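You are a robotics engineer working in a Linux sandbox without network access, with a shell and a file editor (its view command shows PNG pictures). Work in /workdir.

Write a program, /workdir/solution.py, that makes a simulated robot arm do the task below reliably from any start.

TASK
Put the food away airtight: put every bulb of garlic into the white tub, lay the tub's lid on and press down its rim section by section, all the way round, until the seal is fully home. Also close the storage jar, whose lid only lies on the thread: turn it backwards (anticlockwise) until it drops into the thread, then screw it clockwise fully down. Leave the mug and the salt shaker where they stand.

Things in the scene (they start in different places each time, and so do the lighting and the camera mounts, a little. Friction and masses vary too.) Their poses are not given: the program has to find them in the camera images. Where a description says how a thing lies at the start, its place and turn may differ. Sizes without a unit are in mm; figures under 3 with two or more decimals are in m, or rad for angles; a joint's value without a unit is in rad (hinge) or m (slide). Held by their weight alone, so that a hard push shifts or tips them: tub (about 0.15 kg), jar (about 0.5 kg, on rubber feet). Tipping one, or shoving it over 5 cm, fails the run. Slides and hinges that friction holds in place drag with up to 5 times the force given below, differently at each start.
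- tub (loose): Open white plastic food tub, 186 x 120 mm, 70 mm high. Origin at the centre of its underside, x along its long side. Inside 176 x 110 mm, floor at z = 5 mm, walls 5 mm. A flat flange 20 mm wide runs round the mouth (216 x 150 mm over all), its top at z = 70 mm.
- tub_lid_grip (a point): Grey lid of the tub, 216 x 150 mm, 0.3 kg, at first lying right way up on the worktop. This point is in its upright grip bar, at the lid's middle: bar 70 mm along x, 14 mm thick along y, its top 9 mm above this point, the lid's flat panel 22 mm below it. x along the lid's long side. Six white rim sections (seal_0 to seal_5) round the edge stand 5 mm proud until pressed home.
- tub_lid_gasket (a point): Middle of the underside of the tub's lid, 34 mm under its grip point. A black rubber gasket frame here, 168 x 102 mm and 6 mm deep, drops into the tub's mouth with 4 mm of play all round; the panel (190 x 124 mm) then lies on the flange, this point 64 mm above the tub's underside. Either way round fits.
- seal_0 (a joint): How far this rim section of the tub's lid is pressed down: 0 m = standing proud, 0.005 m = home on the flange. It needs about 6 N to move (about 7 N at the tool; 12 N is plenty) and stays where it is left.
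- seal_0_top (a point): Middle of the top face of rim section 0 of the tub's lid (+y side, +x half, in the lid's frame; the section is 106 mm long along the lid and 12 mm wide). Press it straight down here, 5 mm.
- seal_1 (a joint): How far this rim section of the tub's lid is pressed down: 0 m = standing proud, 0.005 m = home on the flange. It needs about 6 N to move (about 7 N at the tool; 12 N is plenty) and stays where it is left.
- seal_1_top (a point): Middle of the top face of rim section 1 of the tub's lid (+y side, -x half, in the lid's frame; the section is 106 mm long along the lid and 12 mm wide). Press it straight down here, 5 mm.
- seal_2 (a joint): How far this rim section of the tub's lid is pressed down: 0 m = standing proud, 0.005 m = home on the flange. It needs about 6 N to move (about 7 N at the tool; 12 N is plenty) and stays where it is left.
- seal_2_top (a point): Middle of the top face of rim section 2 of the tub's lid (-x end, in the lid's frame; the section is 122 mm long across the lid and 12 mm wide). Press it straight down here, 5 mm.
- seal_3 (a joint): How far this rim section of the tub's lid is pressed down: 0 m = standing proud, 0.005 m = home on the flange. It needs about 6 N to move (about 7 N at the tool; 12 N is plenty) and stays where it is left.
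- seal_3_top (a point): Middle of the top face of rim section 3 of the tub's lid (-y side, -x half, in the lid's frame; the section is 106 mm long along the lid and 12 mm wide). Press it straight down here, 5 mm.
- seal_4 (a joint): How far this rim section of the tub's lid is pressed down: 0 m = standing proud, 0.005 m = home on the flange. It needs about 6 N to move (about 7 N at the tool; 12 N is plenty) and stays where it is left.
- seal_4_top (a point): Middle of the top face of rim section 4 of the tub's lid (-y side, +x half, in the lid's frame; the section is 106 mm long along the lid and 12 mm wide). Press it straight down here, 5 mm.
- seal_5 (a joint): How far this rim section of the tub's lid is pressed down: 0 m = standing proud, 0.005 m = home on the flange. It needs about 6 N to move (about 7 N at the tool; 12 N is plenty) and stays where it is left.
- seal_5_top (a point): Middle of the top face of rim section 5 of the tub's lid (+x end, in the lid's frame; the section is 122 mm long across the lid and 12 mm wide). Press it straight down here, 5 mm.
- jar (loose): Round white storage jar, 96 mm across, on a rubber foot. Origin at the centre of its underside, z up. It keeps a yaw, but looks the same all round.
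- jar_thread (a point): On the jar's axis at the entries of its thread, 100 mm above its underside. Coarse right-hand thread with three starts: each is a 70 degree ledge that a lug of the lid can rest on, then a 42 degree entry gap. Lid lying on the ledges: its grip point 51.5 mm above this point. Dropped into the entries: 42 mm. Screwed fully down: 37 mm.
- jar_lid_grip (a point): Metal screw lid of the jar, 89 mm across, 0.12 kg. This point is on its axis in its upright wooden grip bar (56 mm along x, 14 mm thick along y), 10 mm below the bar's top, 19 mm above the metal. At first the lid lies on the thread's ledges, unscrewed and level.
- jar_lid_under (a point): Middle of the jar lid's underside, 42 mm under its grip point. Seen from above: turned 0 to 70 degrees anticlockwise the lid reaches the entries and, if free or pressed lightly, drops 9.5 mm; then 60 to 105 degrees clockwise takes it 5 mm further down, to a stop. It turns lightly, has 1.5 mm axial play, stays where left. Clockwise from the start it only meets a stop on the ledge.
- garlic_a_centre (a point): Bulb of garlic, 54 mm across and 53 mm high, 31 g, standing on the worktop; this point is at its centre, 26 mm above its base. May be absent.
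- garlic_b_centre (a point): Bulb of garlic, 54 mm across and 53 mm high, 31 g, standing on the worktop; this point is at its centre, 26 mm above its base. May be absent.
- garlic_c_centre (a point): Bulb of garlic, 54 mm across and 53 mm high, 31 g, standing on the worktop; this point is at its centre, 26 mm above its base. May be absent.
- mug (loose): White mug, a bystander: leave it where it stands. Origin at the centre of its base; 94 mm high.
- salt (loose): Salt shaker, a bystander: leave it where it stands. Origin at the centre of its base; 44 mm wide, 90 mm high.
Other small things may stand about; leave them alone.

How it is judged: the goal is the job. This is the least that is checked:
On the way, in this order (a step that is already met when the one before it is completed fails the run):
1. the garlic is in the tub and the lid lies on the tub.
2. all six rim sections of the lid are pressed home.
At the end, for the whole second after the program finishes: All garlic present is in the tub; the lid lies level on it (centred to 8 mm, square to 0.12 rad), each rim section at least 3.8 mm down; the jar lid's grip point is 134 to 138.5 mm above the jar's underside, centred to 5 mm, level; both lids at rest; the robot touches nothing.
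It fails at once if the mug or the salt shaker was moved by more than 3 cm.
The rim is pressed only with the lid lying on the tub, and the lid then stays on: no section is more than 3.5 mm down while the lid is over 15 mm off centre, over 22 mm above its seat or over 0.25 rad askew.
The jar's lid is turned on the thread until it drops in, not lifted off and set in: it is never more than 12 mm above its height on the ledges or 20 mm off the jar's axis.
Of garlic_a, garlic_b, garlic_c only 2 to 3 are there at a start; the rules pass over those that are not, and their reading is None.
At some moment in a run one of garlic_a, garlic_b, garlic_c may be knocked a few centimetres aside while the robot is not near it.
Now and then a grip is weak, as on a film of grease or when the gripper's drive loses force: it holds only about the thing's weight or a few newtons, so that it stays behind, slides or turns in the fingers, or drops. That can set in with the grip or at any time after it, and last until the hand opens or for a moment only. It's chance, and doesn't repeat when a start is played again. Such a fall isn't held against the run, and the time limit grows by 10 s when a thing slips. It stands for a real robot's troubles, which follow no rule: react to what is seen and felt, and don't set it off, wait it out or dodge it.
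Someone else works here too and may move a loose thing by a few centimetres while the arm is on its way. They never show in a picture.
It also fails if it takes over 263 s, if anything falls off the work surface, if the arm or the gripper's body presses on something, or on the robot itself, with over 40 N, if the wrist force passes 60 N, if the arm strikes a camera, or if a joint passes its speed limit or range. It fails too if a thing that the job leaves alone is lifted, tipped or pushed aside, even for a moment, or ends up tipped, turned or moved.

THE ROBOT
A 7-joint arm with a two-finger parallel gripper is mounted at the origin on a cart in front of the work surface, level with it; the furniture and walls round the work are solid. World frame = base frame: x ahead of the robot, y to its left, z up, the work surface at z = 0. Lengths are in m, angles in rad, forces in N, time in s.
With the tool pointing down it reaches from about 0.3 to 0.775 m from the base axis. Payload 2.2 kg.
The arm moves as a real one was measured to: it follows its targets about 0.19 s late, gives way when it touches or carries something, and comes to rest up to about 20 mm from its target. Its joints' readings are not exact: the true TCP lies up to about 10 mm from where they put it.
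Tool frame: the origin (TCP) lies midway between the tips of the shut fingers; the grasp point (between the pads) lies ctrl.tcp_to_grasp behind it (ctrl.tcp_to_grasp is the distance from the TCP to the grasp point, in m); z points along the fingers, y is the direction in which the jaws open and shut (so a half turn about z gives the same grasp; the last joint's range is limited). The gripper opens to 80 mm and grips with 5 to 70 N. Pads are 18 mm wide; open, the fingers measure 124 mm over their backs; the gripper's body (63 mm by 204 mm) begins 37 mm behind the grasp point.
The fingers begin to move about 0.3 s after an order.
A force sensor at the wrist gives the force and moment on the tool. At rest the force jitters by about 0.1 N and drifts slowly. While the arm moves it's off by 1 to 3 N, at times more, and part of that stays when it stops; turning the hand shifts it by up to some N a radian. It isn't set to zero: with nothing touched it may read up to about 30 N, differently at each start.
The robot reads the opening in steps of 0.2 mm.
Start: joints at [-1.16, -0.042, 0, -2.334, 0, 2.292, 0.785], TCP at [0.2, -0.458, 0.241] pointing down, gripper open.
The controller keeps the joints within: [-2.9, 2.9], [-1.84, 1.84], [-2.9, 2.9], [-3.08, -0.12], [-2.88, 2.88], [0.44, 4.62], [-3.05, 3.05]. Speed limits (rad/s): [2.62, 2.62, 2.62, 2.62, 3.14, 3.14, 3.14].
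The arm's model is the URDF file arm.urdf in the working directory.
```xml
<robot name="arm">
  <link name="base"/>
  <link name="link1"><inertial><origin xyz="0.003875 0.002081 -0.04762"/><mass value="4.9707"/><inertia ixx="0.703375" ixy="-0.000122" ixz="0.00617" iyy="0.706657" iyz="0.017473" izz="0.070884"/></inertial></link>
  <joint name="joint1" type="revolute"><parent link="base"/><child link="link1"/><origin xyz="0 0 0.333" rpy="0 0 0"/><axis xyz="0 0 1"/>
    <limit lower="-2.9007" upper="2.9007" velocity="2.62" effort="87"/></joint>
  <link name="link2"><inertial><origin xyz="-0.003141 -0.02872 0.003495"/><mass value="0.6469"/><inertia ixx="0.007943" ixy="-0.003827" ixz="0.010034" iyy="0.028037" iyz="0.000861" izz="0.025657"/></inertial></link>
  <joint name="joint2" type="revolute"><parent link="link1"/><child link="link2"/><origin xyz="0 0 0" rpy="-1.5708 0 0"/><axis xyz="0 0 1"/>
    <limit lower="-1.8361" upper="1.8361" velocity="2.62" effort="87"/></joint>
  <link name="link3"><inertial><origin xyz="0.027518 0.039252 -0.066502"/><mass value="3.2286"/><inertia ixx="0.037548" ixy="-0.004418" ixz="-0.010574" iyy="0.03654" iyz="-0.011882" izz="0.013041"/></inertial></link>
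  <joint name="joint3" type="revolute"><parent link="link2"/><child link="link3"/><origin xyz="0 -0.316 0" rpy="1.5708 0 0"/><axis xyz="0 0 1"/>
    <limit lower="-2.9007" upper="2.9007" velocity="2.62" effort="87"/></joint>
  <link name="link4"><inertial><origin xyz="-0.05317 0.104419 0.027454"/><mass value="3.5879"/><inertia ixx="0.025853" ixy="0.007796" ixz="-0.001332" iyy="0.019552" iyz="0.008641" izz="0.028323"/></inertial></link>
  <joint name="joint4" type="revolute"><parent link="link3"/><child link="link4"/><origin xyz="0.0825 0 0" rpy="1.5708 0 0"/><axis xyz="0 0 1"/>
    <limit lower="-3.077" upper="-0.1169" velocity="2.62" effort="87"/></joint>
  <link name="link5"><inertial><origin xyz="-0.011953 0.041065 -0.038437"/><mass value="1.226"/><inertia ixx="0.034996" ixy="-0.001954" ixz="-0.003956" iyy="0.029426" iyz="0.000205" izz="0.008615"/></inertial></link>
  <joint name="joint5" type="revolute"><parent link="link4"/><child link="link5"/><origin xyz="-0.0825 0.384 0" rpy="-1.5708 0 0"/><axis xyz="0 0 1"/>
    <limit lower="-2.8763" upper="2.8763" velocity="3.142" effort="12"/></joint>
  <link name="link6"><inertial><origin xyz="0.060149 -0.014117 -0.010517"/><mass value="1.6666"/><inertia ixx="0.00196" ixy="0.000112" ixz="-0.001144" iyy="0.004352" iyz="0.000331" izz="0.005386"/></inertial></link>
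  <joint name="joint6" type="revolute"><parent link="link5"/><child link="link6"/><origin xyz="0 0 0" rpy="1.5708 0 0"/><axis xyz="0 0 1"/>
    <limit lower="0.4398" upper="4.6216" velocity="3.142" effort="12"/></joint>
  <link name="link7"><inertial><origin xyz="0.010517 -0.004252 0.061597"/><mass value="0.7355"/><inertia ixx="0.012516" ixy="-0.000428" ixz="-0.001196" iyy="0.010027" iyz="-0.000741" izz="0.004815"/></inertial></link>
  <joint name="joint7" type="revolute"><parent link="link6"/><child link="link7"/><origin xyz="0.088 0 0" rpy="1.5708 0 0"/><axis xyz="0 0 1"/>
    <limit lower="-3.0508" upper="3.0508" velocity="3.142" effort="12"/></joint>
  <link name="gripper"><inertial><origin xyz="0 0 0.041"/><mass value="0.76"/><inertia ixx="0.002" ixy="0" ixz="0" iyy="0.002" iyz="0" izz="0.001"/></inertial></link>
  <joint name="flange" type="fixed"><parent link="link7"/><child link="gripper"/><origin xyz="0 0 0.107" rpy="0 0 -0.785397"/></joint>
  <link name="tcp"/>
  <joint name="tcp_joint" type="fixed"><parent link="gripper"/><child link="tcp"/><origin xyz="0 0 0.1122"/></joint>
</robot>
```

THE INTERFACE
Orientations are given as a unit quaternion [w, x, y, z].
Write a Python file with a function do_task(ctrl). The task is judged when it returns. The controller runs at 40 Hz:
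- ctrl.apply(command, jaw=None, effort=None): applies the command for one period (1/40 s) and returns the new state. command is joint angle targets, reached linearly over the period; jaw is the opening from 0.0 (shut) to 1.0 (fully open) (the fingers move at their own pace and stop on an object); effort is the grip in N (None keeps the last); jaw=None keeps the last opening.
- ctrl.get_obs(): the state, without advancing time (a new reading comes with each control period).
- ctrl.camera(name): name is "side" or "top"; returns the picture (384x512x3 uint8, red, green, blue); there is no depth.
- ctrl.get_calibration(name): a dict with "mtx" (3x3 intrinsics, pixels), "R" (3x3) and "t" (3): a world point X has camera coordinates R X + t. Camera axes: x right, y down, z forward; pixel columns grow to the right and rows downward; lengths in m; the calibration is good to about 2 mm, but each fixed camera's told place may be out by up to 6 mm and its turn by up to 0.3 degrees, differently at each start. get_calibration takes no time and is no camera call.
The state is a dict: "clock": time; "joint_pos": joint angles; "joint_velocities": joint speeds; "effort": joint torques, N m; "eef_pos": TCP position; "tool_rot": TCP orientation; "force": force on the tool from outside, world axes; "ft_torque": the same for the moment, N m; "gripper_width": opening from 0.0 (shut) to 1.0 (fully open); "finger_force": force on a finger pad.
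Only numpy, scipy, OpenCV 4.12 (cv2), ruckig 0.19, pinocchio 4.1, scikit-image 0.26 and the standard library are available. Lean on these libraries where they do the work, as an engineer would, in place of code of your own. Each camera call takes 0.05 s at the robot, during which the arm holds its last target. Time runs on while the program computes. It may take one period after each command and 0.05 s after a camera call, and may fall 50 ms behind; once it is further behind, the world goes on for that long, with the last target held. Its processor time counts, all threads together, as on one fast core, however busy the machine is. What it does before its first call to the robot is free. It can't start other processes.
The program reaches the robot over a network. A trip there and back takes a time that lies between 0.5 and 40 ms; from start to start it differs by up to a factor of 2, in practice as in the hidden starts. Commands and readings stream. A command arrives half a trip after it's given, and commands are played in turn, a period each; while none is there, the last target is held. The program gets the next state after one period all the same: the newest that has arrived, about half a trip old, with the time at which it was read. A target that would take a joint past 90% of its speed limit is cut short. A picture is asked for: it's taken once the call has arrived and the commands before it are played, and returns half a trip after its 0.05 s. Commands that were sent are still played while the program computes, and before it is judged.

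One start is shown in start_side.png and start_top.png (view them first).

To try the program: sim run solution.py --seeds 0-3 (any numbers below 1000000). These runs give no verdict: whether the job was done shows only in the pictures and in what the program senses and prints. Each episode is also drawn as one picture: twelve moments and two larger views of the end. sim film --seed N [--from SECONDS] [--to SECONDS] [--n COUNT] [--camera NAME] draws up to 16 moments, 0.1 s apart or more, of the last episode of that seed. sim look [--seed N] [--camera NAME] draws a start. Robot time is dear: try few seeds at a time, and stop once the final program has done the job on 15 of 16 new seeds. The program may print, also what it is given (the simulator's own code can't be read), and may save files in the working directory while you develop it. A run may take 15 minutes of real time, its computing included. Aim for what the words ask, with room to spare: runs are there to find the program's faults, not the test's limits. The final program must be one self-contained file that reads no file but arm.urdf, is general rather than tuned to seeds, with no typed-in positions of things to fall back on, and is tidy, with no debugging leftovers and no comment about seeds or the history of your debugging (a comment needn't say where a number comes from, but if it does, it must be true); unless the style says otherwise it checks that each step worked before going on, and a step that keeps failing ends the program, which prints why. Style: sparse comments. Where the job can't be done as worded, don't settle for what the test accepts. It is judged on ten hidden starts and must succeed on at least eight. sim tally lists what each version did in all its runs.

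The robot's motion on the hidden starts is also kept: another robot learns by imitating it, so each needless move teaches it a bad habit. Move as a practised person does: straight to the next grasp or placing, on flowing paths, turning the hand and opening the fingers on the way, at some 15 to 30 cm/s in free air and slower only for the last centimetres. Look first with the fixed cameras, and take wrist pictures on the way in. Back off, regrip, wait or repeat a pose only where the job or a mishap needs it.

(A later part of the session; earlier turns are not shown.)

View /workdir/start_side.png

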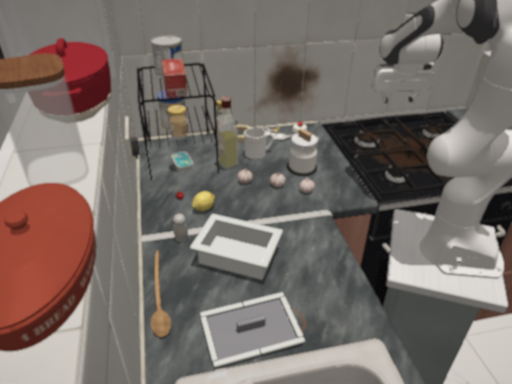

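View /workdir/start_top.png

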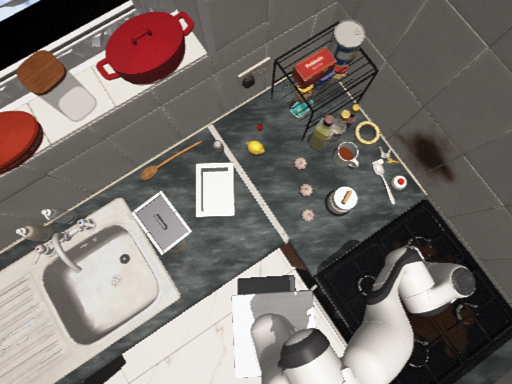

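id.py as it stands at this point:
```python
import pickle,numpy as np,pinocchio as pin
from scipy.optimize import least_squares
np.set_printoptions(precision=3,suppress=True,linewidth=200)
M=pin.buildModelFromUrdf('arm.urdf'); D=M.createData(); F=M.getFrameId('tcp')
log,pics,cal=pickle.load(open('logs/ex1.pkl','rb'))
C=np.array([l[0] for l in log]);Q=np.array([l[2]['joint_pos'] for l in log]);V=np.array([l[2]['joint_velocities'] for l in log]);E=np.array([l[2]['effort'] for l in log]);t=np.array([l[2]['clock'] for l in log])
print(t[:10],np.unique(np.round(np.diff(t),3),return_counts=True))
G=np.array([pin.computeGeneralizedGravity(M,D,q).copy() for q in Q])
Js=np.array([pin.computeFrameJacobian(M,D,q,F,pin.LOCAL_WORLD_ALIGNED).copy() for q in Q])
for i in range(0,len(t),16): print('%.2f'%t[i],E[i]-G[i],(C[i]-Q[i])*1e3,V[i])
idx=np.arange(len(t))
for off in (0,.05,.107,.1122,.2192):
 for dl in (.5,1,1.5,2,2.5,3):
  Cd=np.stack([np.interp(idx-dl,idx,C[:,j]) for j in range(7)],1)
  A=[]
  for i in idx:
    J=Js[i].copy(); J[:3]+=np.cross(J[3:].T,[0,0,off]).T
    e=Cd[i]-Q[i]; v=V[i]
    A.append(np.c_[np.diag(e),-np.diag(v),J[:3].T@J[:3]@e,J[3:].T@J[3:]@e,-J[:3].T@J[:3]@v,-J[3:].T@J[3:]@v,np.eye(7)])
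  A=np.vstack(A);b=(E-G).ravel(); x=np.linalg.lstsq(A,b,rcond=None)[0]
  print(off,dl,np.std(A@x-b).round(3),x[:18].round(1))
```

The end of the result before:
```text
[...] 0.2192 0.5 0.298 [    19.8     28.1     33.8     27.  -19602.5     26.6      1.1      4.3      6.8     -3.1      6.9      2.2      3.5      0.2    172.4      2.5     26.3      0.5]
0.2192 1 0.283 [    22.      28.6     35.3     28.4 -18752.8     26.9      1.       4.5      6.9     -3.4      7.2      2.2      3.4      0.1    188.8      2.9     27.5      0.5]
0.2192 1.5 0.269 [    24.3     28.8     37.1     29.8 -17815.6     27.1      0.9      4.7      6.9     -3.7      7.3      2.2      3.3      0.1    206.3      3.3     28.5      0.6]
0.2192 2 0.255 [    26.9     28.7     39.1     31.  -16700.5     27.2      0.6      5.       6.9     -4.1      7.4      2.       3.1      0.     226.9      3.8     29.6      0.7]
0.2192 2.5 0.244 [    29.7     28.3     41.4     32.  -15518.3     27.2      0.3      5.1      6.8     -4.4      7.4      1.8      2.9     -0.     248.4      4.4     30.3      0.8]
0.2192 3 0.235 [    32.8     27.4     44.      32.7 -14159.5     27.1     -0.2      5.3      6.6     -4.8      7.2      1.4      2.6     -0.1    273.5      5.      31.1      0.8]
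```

```bash
cd /workdir; cat > id2.py <<'E'
exec(open('id.py').read().split('print(t[:10]')[0])
G=np.array([pin.computeGeneralizedGravity(M,D,q).copy() for q in Q])
Js=np.array([pin.computeFrameJacobian(M,D,q,F,pin.LOCAL_WORLD_ALIGNED).copy() for q in Q])
tt=np.arange(0,t[-1],.002)
keep=(t<4.6)|((t>6.3)&(t<6.95))|(t>8.6)
from scipy.signal import lfilter
def fit(off,dl,tau,pr=False):
  Cf=np.stack([np.interp(tt-dl,t,C[:,j]) for j in range(7)],1)
  a=np.exp(-.002/max(tau,1e-4)); Cf=lfilter([1-a],[1,-a],Cf-Cf[0],axis=0)+Cf[0]
  Cd=np.stack([np.interp(t,tt,Cf[:,j]) for j in range(7)],1)
  A=[]
  for i in np.where(keep)[0]:
    J=Js[i].copy(); J[:3]+=np.cross(J[3:].T,[0,0,off]).T
    e=Cd[i]-Q[i]; v=V[i].copy(); e[4]=0;v[4]=0
    A.append(np.c_[np.diag(e),-np.diag(v),J[:3].T@J[:3]@e,J[3:].T@J[3:]@e,-J[:3].T@J[:3]@v,-J[3:].T@J[3:]@v,np.eye(7)])
  A=np.vstack(A);b=(E-G)[keep].ravel(); x=np.linalg.lstsq(A,b,rcond=None)[0]
  if pr: print(off,dl,tau,np.std((A@x-b).reshape(-1,7),0),x.round(2))
  return A@x-b
r=least_squares(lambda p:fit(*p),[.1,.08,.03],diff_step=1e-2); fit(*r.x,pr=True)
for i in range(int(4.6*40)-6,int(6.2*40),2): print('%.2f'%t[i],C[i,6].round(3),Q[i,6].round(3),V[i,6].round(2),(E-G)[i,6].round(2))
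E
python id2.py
```

```text
0.10955213926676936 0.07456102104470817 0.03688952550749769 [0.055 0.056 0.058 0.052 0.038 0.042 0.037] [ 39.42  30.44  53.9   25.72  -0.    24.64   9.97   5.05   6.38   3.74   5.61  -0.     2.12   1.01 389.67  15.33  33.81   2.01  -0.     0.08   0.03  -0.18  -0.03  -0.08   0.  ]
4.80 0.567 0.585 -0.0 0.45
4.85 0.529 0.585 -0.0 0.18
4.90 0.476 0.585 0.0 -0.37
4.95 0.407 0.583 -0.15 -0.79
5.00 0.323 0.568 -0.45 -0.77
5.05 0.226 0.538 -0.75 -0.75
5.10 0.118 0.493 -1.05 -0.63
5.15 0.003 0.433 -1.35 -0.66
5.20 -0.118 0.358 -1.62 -0.66
5.25 -0.241 0.271 -1.86 -0.67
5.30 -0.362 0.174 -2.03 -0.66
5.35 -0.477 0.072 -2.05 -0.53
5.40 -0.585 -0.031 -2.05 -0.53
5.45 -0.682 -0.134 -2.05 -0.59
5.50 -0.766 -0.236 -2.05 -0.53
5.55 -0.834 -0.339 -2.05 -0.55
5.60 -0.888 -0.442 -2.05 -0.56
5.65 -0.926 -0.544 -2.05 -0.57
5.70 -0.949 -0.644 -1.86 -0.23
5.75 -0.961 -0.728 -1.5 -0.21
5.80 -0.964 -0.794 -1.16 -0.23
5.85 -0.964 -0.844 -0.85 -0.24
5.90 -0.964 -0.88 -0.58 -0.29
5.95 -0.964 -0.903 -0.37 -0.35
6.00 -0.964 -0.918 -0.23 -0.47
6.05 -0.964 -0.927 -0.15 -0.41
6.10 -0.964 -0.933 -0.09 -0.47
6.15 -0.964 -0.937 -0.06 -0.47
6.20 -0.964 -0.939 -0.03 -0.51
6.25 -0.964 -0.94 -0.02 -0.57
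6.30 -0.964 -0.941 -0.02 -0.49
6.35 -0.964 -0.942 -0.01 -0.5
6.40 -0.964 -0.942 -0.0 -0.5
6.45 -0.964 -0.943 -0.0 -0.6
6.50 -0.964 -0.943 -0.0 -0.53
```

```bash
cd /workdir; cat > id3.py <<'E'
import sys
exec(open('id.py').read().split('print(t[:10]')[0])
A=np.gradient(V,t,axis=0)
T=np.array([pin.rnea(M,D,q,v,a).copy() for q,v,a in zip(Q,V,A)])
G=np.array([pin.computeGeneralizedGravity(M,D,q).copy() for q in Q])
for j in range(7):
    m=np.abs(V[:,j])>.012
    if m.sum()<8: print(j,'few',(E-T)[:,j].min(),(E-T)[:,j].max());continue
    X=np.c_[np.sign(V[:,j]),np.ones(len(t)),V[:,j],A[:,j]][m]; y=(E-T)[m,j]
    x=np.linalg.lstsq(X,y,rcond=None)[0]; print(j,m.sum(),x,np.std(X@x-y),G[:,j].mean())
    for lo,hi in((-3,-.3),(-.3,-.1),(-.1,-.03),(-.03,-.008),(.008,.03),(.03,.1),(.1,.3),(.3,3)):
        k=(V[:,j]>lo)&(V[:,j]<hi)
        if k.sum(): print('    ',lo,hi,k.sum(),np.round([(E-T-x[3]*A)[k,j].mean(),(E-T-x[3]*A)[k,j].std()],2))
E
python id3.py; python - <<'E'
import pickle,numpy as np,cv2
log,pics,cal=pickle.load(open('/workdir/logs/ex1.pkl','rb'))
np.set_printoptions(precision=3,suppress=True,linewidth=200)
for q,y,o in log[170:270:3]: print('%.2f'%o['clock'],o['joint_pos'][6].round(2),o['force'],o['ft_torque'])
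cv2.imwrite('/workdir/a.png',np.vstack([np.hstack([p[k][...,::-1] for p in (pics[0],pics[1],pics[3],pics[4])]) for k in (1,2)]))
E
```

View /workdir/a.png

```text
0 234 [ 0.938 -0.348 -0.449  0.057] 0.12175973823340366 -2.687453227879724e-17
     -0.03 -0.008 69 [-1.27  0.13]
     0.008 0.03 11 [0.47 0.08]
     0.03 0.1 22 [0.57 0.1 ]
     0.1 0.3 43 [0.51 0.11]
     0.3 3 108 [0.35 0.15]
1 266 [ 1.279 -1.384  0.205  0.111] 0.16799460358553642 -39.05593534719331
     -0.3 -0.1 15 [-2.43  0.11]
     -0.1 -0.03 23 [-2.68  0.28]
     -0.03 -0.008 31 [-2.82  0.19]
     0.008 0.03 78 [-0.15  0.12]
     0.03 0.1 53 [-0.09  0.12]
     0.1 0.3 53 [-0.01  0.12]
     0.3 3 37 [-0.02  0.1 ]
2 31 [ 0.561  0.214 -0.033  0.096] 0.06925518331328917 0.3346474353313875
     -0.1 -0.03 5 [-0.36  0.06]
     -0.03 -0.008 26 [-0.34  0.08]
     0.008 0.03 28 [0.77 0.11]
3 228 [ 0.887  0.544 -0.266  0.066] 0.10348597685278176 19.012387848136072
     -0.3 -0.1 27 [-0.33  0.1 ]
     -0.1 -0.03 21 [-0.3   0.13]
     -0.03 -0.008 21 [-0.34  0.11]
     0.008 0.03 41 [1.42 0.1 ]
     0.03 0.1 71 [1.4  0.09]
     0.1 0.3 43 [1.42 0.1 ]
     0.3 3 26 [1.26 0.07]
4 few -0.4005496046514271 0.3542613241402822
5 172 [ 0.732 -0.164 -0.026  0.05 ] 0.0462778440095038 2.3538066179182846
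     -0.3 -0.1 12 [-0.9   0.03]
     -0.1 -0.03 18 [-0.88  0.04]
     -0.03 -0.008 67 [-0.9   0.04]
     0.008 0.03 12 [0.58 0.07]
     0.03 0.1 33 [0.57 0.06]
     0.1 0.3 45 [0.56 0.04]
6 327 [ 0.531  0.015 -0.007  0.033] 0.05056781143018598 2.460862463547113e-05
     -3 -0.3 103 [-0.48  0.05]
     -0.3 -0.1 31 [-0.53  0.04]
     -0.1 -0.03 20 [-0.53  0.04]
     -0.03 -0.008 109 [-0.54  0.04]
     0.008 0.03 8 [0.54 0.05]
     0.03 0.1 11 [0.54 0.04]
     0.1 0.3 15 [0.54 0.04]
     0.3 3 67 [0.54 0.06]
4.43 0.59 [  0.816   5.507 -10.405] [ 0.095 -0.022  0.003]
4.67 0.59 [  0.82    5.496 -10.539] [ 0.095 -0.011  0.001]
4.75 0.59 [  0.859   5.296 -10.203] [ 0.092 -0.019 -0.004]
4.83 0.59 [  0.715   5.463 -10.44 ] [ 0.088 -0.022 -0.006]
4.90 0.59 [  0.907   5.501 -10.452] [ 0.088 -0.021 -0.001]
4.97 0.58 [  0.897   5.022 -10.479] [ 0.092 -0.007 -0.033]
5.05 0.54 [  0.71    4.91  -10.536] [ 0.081 -0.012 -0.038]
5.12 0.46 [ -0.789   4.891 -11.063] [ 0.072 -0.015 -0.039]
5.20 0.36 [  0.759   3.583 -11.177] [ 0.06  -0.017 -0.04 ]
5.28 0.22 [  0.586   3.464 -10.583] [ 0.048 -0.029 -0.037]
5.35 0.07 [ 0.77   4.27  -9.497] [ 0.044 -0.046 -0.011]
5.42 -0.08 [  0.051   4.346 -10.953] [ 0.023 -0.056 -0.021]
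5.50 -0.24 [ -0.457   2.755 -10.114] [ 0.014 -0.068 -0.024]
5.58 -0.39 [ 0.04   3.265 -9.49 ] [ 0.014 -0.092 -0.022]
5.65 -0.54 [ 0.117  3.046 -9.638] [ 0.006 -0.112 -0.026]
5.72 -0.69 [ 1.767  1.793 -9.503] [ 0.018 -0.128  0.018]
5.80 -0.79 [  1.776   2.33  -10.135] [ 0.02  -0.135  0.007]
5.88 -0.86 [ 1.567  1.896 -9.821] [ 0.024 -0.143 -0.008]
5.95 -0.9 [  2.018   2.316 -10.08 ] [ 0.021 -0.146 -0.006]
6.03 -0.92 [  1.472   2.577 -10.111] [ 0.01  -0.146 -0.026]
6.10 -0.93 [  1.526   2.665 -10.254] [ 0.011 -0.143 -0.022]
6.17 -0.94 [  1.3     2.342 -10.262] [ 0.01  -0.14  -0.025]
6.25 -0.94 [  1.306   2.342 -10.381] [ 0.015 -0.144 -0.023]
6.33 -0.94 [  1.395   2.15  -10.357] [ 0.016 -0.144 -0.025]
6.40 -0.94 [  1.404   2.298 -10.554] [ 0.012 -0.155 -0.029]
6.47 -0.94 [  1.352   2.609 -10.286] [ 0.012 -0.141 -0.026]
6.55 -0.94 [  1.454   2.313 -10.412] [ 0.007 -0.14  -0.033]
6.62 -0.94 [  1.292   2.388 -10.429] [ 0.018 -0.144 -0.032]
6.88 -0.94 [  1.408   2.263 -10.497] [ 0.011 -0.152 -0.031]
6.95 -0.94 [  1.398   2.465 -10.357] [ 0.014 -0.138 -0.031]
7.03 -0.94 [  1.52    2.331 -10.483] [ 0.007 -0.148 -0.031]
7.10 -0.94 [  1.498   2.197 -10.186] [-0.015 -0.138 -0.003]
7.17 -0.92 [ 0.763  1.71  -9.965] [-0.087 -0.131  0.004]
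7.25 -0.86 [  0.999   1.366 -10.911] [-0.15  -0.165  0.014]
```

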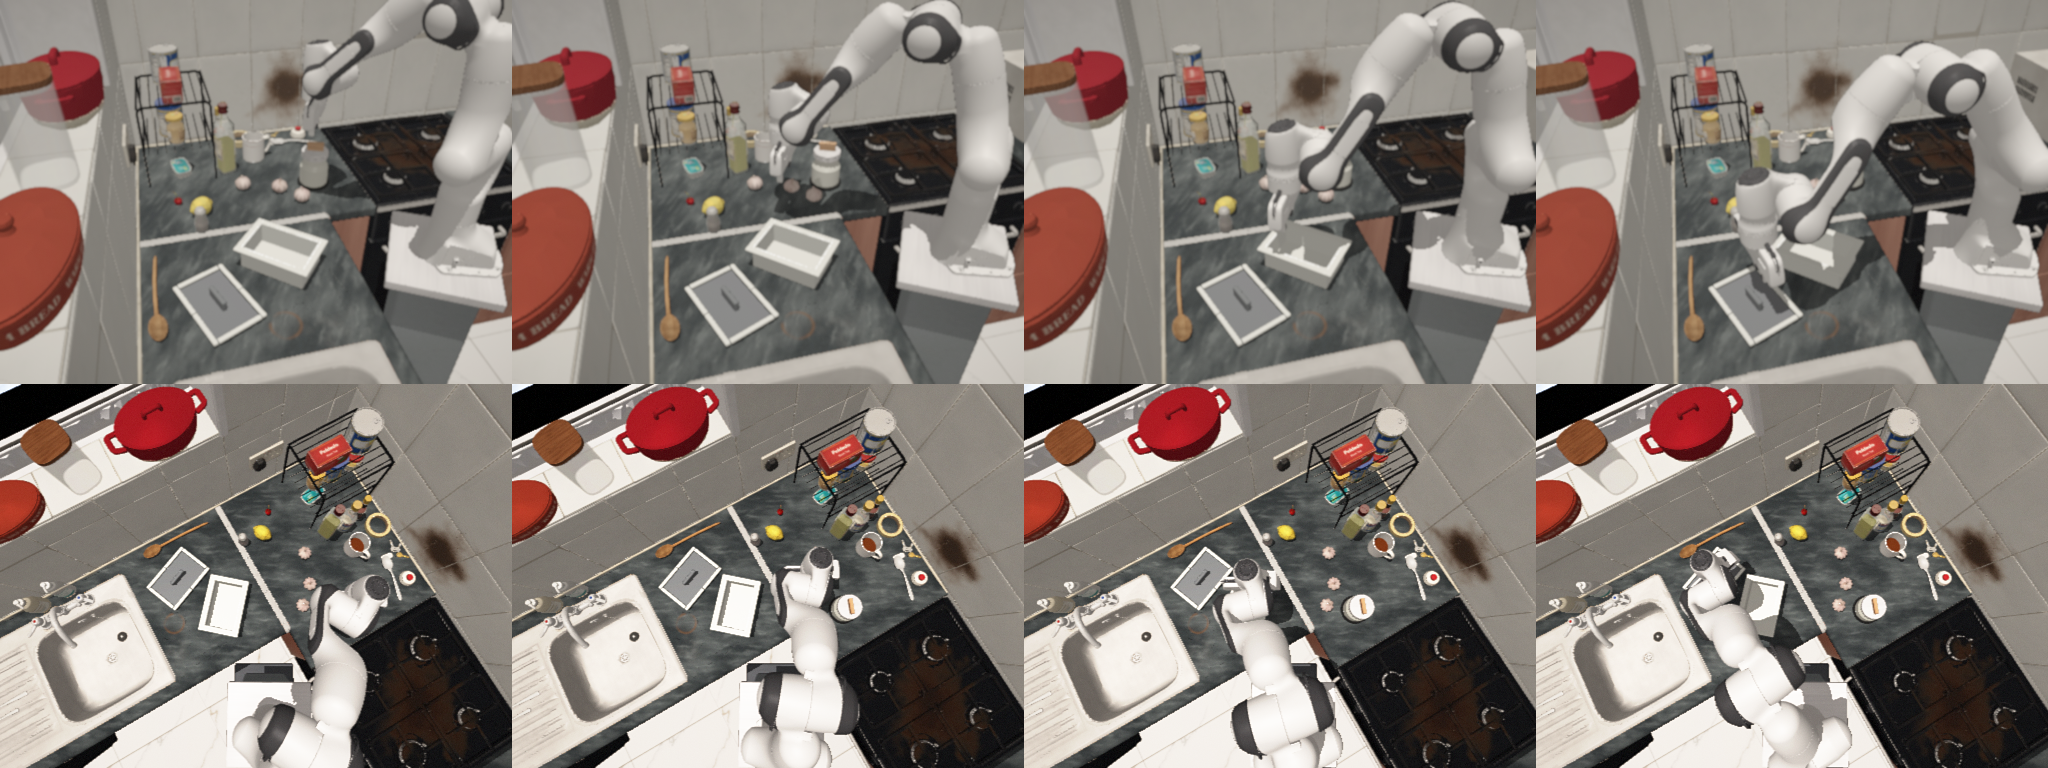

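```bash
cd /workdir; cat > fake.py <<'E'
import numpy as np, pinocchio as pin
class Fake:
    tcp_to_grasp=.0088
    def __init__(s,fs=1.,bias=1.,delay=.05,floor=-1):
        s.M=pin.buildModelFromUrdf('arm.urdf'); s.D=s.M.createData(); s.F=s.M.getFrameId('tcp'); s.G=s.M.getFrameId('gripper')
        s.q=np.array([-1.16,-0.042,0,-2.334,0,2.292,0.785]); s.v=np.zeros(7); s.t=0; s.f=s.q.copy(); s.cm=[(0,s.q.copy())]
        s.fr=np.array([.9,1.3,.56,.88,.6,.73,.53])*fs; s.b=np.array([-.38,-1.42,.21,.54,0,-.16,0])*bias; s.delay=delay; s.lam=np.zeros(7); s.floor=floor; s.fz=0;s.tau=np.zeros(7)
    def run(s,T):
        dt=.0025
        ts=[c[0] for c in s.cm[-12:]]; cs=np.array([c[1] for c in s.cm[-12:]])
        for _ in range(round(T/dt)):
            c=np.array([np.interp(s.t-s.delay,ts,cs[:,j]) for j in range(7)])
            s.f+=(c-s.f)*dt/.037
            J=pin.computeFrameJacobian(s.M,s.D,s.q,s.G,pin.LOCAL_WORLD_ALIGNED).copy()
            K=np.diag([40,30,50,25,35,25,10])+J.T@np.diag([400]*3+[15]*3)@J; Dm=np.diag([4,6,5,5,3,2,1])+J.T@np.diag([37]*3+[2]*3)@J
            s.tau=K@(s.f-s.q)-Dm@s.v
            Jt=pin.computeFrameJacobian(s.M,s.D,s.q,s.F,pin.LOCAL_WORLD_ALIGNED).copy(); z=pin.updateFramePlacement(s.M,s.D,s.F).translation[2]
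            s.fz=max(0,(s.floor-z)*2e4-150*(Jt[2]@s.v)) if z<s.floor else 0
            H=pin.crba(s.M,s.D,s.q); H=np.triu(H)+np.triu(H,1).T+np.diag([.06,.11,.1,.07,.05,.05,.033]); W=np.linalg.inv(H)*dt
            cor=pin.nonLinearEffects(s.M,s.D,s.q,s.v).copy()-pin.computeGeneralizedGravity(s.M,s.D,s.q)
            v=s.v+W@(s.tau-s.b-cor+Jt[2]*s.fz+s.lam)
            for it in range(6):
                for j in range(7):
                    n=min(max(s.lam[j]-v[j]/W[j,j],-s.fr[j]),s.fr[j]); v+=W[:,j]*(n-s.lam[j]); s.lam[j]=n
            s.v=v; s.q=s.q+v*dt; s.t+=dt
    def get_obs(s):
        pin.framesForwardKinematics(s.M,s.D,s.q); T=s.D.oMf[s.F]; qq=pin.Quaternion(T.rotation).coeffs()
        return dict(clock=s.t,joint_pos=s.q.copy(),joint_velocities=s.v+np.random.randn(7)*.0015,eef_pos=T.translation.copy(),tool_rot=qq[[3,0,1,2]],force=np.array([0,0,s.fz]),ft_torque=np.zeros(3),gripper_width=1.,finger_force=0.,effort=s.tau+pin.computeGeneralizedGravity(s.M,s.D,s.q))
    def apply(s,c,jaw=None,effort=None):
        s.cm.append((s.t+.025,np.array(c))); s.run(.025); return s.get_obs()
    def camera(s,n):
        s.cm.append((s.t+.075,s.cm[-1][1])); s.run(.075)
E
cat > p_arm.py <<'E'
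DT = 1 / 40
MODEL = pin.buildModelFromUrdf("arm.urdf")
DATA = MODEL.createData()
TCP, FLANGE = MODEL.getFrameId("tcp"), MODEL.getFrameId("gripper")
ALIGNED = pin.LOCAL_WORLD_ALIGNED

# The arm's impedance law and joint friction, identified from its logged torques.
JOINT_K = np.diag([40.0, 30, 50, 25, 35, 25, 10])
JOINT_D = np.diag([4.0, 6, 5, 5, 3, 2, 1])
TOOL_K = np.diag([400.0] * 3 + [15.0] * 3)
TOOL_D = np.diag([37.0] * 3 + [2.0] * 3)
FRICTION = np.array([0.9, 1.3, 0.56, 0.88, 0.6, 0.73, 0.53])
TORQUE_BIAS = np.array([-0.38, -1.42, 0.21, 0.54, 0.0, -0.16, 0.0])
LAG_STEPS = 4
PAR=dict(kp=.6,ki=2.5,lam=6,v0=.01,fc=.85,ff=1.)


class Failure(Exception):
    """A step that cannot be completed; the message says why."""


def rot_z(angle):
    return pin.rpy.rpyToMatrix(0.0, 0.0, float(angle))


def wrap(angle, period=np.pi):
    return (angle + period / 2) % period - period / 2


def tool_rotation(yaw, tilt=(0.0, 0.0)):
    return pin.exp3(np.array([*tilt, 0.0])) @ rot_z(yaw) @ np.diag([1.0, -1.0, -1.0])


def jacobian(q, frame=TCP):
    return pin.computeFrameJacobian(MODEL, DATA, q, frame, ALIGNED).copy()


def solve_ik(q, position, rotation):
    """Newton steps from a nearby q, keeping the elbow upright (joint 3 at zero)."""
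    for _ in range(3):
        J = np.vstack([jacobian(q), np.eye(7)[2]])
        pose = pin.updateFramePlacement(MODEL, DATA, TCP)
        error = np.r_[position - pose.translation, pin.log3(rotation @ pose.rotation.T), -q[2]]
        q = q + np.linalg.solve(J.T @ J + 1e-5 * np.eye(7), J.T @ error)
    return q


class Profile:
    """Jerk-limited motion of a few coordinates whose goal may change at any time."""

    def __init__(self, start):
        n = len(start)
        self.otg, self.inp, self.out = ruckig.Ruckig(n, DT), ruckig.InputParameter(n), ruckig.OutputParameter(n)
        self.inp.synchronization = ruckig.Synchronization.Phase
        self.hold(start)

    def hold(self, position):
        self.pos = self.goal = np.array(position, float)
        self.inp.current_position = list(self.pos)
        self.inp.current_velocity = self.inp.current_acceleration = [0.0] * len(self.pos)
        self.time_left = 0.0

    def aim(self, goal, speed, accel, end_speed=0.0):
        self.goal = np.array(goal, float)
        self.inp.target_position = list(self.goal)
        self.inp.target_velocity = [end_speed] * len(self.goal)
        self.inp.max_velocity, self.inp.max_acceleration = list(speed), list(accel)
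        self.inp.max_jerk = [6 * a for a in accel]
        trajectory = ruckig.Trajectory(len(self.goal))
        self.otg.calculate(self.inp, trajectory)
        self.time_left = trajectory.duration

    def step(self):
        if self.time_left > 0:
            self.otg.update(self.inp, self.out)
            self.out.pass_to_input(self.inp)
            self.pos = np.array(self.out.new_position)
            self.time_left = max(self.out.trajectory.duration - self.out.time, 0.0)


class Arm:
    """Tracks a tool path in the cameras' frame; the height may be put under force control."""

    def __init__(self, ctrl):
        self.ctrl = ctrl
        self.obs = ctrl.get_obs()
        self.offset = np.zeros(3)
        self.applied_offset = np.zeros(3)
        x, y, z = self.obs["eef_pos"]
        q = self.obs["joint_pos"]
        self.plane = Profile([x, y, q[0] - q[6] + np.pi / 4, 0.0, 0.0])
        self.height = Profile([z])
        self.path = deque([q] * (LAG_STEPS + 1), maxlen=LAG_STEPS + 1)
        self.speed = np.zeros(7)
        self.integral = np.zeros(7)
        self.push = None
        self.load = 0.0
        self.jaw, self.effort = 1.0, 20.0

    def step(self):
        self.plane.step()
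        self.height.step()
        x, y, yaw, *tilt = self.plane.pos
        self.applied_offset += np.clip(0.25 * (self.offset - self.applied_offset), -0.001, 0.001)
        q = solve_ik(self.path[-1], np.r_[x, y, self.height.pos] - self.applied_offset, tool_rotation(yaw, tilt))
        speed = (q - self.path[-1]) / DT
        accel = (speed - self.speed) / DT
        self.speed = speed
        self.path.append(q)
        error = self.path[0] - self.obs["joint_pos"]
        J = jacobian(q, FLANGE)
        K = JOINT_K + J.T @ TOOL_K @ J
        P=PAR
        self.integral += P['ki'] * DT * K @ np.clip(error, -0.004, 0.004)
        torque = (JOINT_D + J.T @ TOOL_D @ J) @ speed + P['ff']*(pin.rnea(MODEL, DATA, q, speed, accel) - pin.computeGeneralizedGravity(MODEL, DATA, q).copy())
        torque += TORQUE_BIAS + P['fc'] * FRICTION * np.tanh((speed + P['lam'] * error) / P['v0']) + self.integral
        self.command = q + P['kp'] * error + np.linalg.solve(K, torque)
        self.obs = self.ctrl.apply(self.command, jaw=self.jaw, effort=self.effort)
E
cat > tune.py <<'E'
import numpy as np,pinocchio as pin,ruckig,sys
from collections import deque
from fake import Fake
exec(open('p_arm.py').read().replace("pin.rnea(MODEL, DATA, q, speed, accel)","pin.rnea(MODEL, DATA, q, speed, accel).copy()"))
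np.set_printoptions(precision=2,suppress=True,linewidth=200)
def trial(verbose=False,**kw):
    c=Fake(**kw); a=Arm(c); E=[];fin=[];H=deque(maxlen=5);cm=[]
    for g,z in (((.45,-.27,0),.2),((.45,-.27,0),.14),((.55,-.1,1),.12),((.55,-.1,1),.03),((.55,-.1,1),.12),((.5,.15,0),.13),((.503,.148,0),.13),((.503,.148,0),.07),((.553,.148,0),.1)):
        a.plane.aim([*g,0,0],[.25,.25,1.5,.5,.5],[.7,.7,4,2,2]); a.height.aim([z],[.2],[.7]); n=0
        while n<20:
            a.step(); cm.append(a.command); H.append(np.r_[a.plane.pos[:2],a.height.pos]); e=(c.get_obs()['eef_pos']-H[0])*1e3; E.append(e)
            if verbose and len(E)%3==0: print(n,H[-1]*1e3,e)
            if a.plane.time_left==0 and a.height.time_left==0:
                n+=1
                if n in(6,20): fin.append(np.linalg.norm(e))
    E=np.linalg.norm(E,axis=1); fin=np.array(fin).reshape(-1,2)
    return np.r_[np.sqrt(np.mean(E**2)),E.max(),fin.mean(0),fin.max(0),np.abs(np.diff(cm,2,axis=0)).mean()*1e3]
if __name__=='__main__':
  from multiprocessing import Pool
  def f(p):
    PAR.update(p); return str(p)+''.join('\n   '+str(trial(**k)) for k in ({},dict(fs=.7,bias=0,delay=.07),dict(fs=1.3,bias=1.5,delay=.04)))
  b=dict(PAR)
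  ps=[b]+[{**b,**d} for d in (dict(kp=0),dict(kp=.3),dict(kp=1),dict(ki=1),dict(ki=5),dict(lam=2),dict(lam=0),dict(lam=12),dict(v0=.025),dict(fc=.65),dict(fc=1))]
  for r in Pool(4).map(f,ps): print(r)
E
OMP_NUM_THREADS=1 python tune.py
```

```text
{'kp': 0.6, 'ki': 2.5, 'lam': 6, 'v0': 0.01, 'fc': 0.85, 'ff': 1.0}
   [3.32 8.86 1.33 0.64 1.71 1.02 0.92]
   [3.41 8.15 1.92 1.42 3.56 2.64 1.4 ]
   [3.81 9.85 1.34 1.   3.13 1.64 0.78]
{'kp': 0, 'ki': 2.5, 'lam': 6, 'v0': 0.01, 'fc': 0.85, 'ff': 1.0}
   [3.06 7.47 1.92 1.09 2.77 1.67 0.86]
   [2.55 6.18 3.   0.95 4.46 1.54 1.03]
   [4.25 9.59 2.45 1.91 4.07 3.26 0.72]
{'kp': 0.3, 'ki': 2.5, 'lam': 6, 'v0': 0.01, 'fc': 0.85, 'ff': 1.0}
   [3.12 8.2  1.39 0.87 2.21 1.21 0.89]
   [2.95 6.71 2.56 1.05 3.69 1.32 1.22]
   [3.96 9.71 1.79 1.38 3.08 2.27 0.75]
{'kp': 1, 'ki': 2.5, 'lam': 6, 'v0': 0.01, 'fc': 0.85, 'ff': 1.0}
   [3.56 9.63 1.72 0.85 2.95 1.58 0.99]
   [ 5.51 11.55  4.36  4.85  8.2   9.28  2.37]
   [ 3.82 10.08  1.39  1.08  2.28  1.84  0.81]
{'kp': 0.6, 'ki': 1, 'lam': 6, 'v0': 0.01, 'fc': 0.85, 'ff': 1.0}
   [3.02 7.86 1.04 0.82 1.36 1.27 0.89]
   [2.89 5.96 1.55 1.54 3.25 2.54 1.38]
   [3.66 9.36 1.32 1.24 2.91 2.25 0.72]
{'kp': 0.6, 'ki': 5, 'lam': 6, 'v0': 0.01, 'fc': 0.85, 'ff': 1.0}
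   [ 3.92 10.53  1.72  0.86  2.26  1.35  1.01]
   [4.24 9.76 2.3  1.96 3.71 3.35 1.58]
   [ 3.85 10.63  1.42  0.95  2.44  2.14  0.85]
{'kp': 0.6, 'ki': 2.5, 'lam': 2, 'v0': 0.01, 'fc': 0.85, 'ff': 1.0}
   [3.33 8.88 1.59 1.19 2.11 1.64 0.77]
   [3.34 7.62 2.29 1.38 3.35 2.11 0.95]
   [3.9  9.85 1.57 1.31 3.4  2.18 0.69]
{'kp': 0.6, 'ki': 2.5, 'lam': 0, 'v0': 0.01, 'fc': 0.85, 'ff': 1.0}
   [3.52 8.88 1.92 1.8  3.43 3.43 0.65]
   [3.69 8.18 2.99 2.31 5.27 4.8  0.66]
   [4.07 9.85 1.95 1.92 3.68 3.51 0.65]
{'kp': 0.6, 'ki': 2.5, 'lam': 12, 'v0': 0.01, 'fc': 0.85, 'ff': 1.0}
   [3.45 8.86 1.38 0.57 2.13 0.87 1.08]
   [3.4  7.54 1.91 2.1  3.93 3.3  2.21]
   [3.76 9.85 1.25 0.96 2.96 1.73 0.91]
{'kp': 0.6, 'ki': 2.5, 'lam': 6, 'v0': 0.025, 'fc': 0.85, 'ff': 1.0}
   [3.34 8.97 1.32 1.17 1.86 1.82 0.63]
   [3.32 7.14 1.85 1.21 3.62 2.16 0.86]
   [ 3.9  10.05  1.42  1.17  3.29  2.28  0.57]
{'kp': 0.6, 'ki': 2.5, 'lam': 6, 'v0': 0.01, 'fc': 0.65, 'ff': 1.0}
   [3.21 8.66 1.3  1.03 1.95 1.62 0.71]
   [3.1  7.56 1.95 0.97 3.25 1.37 0.89]
   [3.87 9.78 1.71 1.66 3.49 3.01 0.62]
{'kp': 0.6, 'ki': 2.5, 'lam': 6, 'v0': 0.01, 'fc': 1, 'ff': 1.0}
   [3.65 8.97 1.14 0.54 1.98 0.97 1.16]
   [3.81 8.23 2.24 2.61 4.78 3.8  2.16]
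   [3.81 9.93 1.05 0.78 1.91 1.33 0.93]
```

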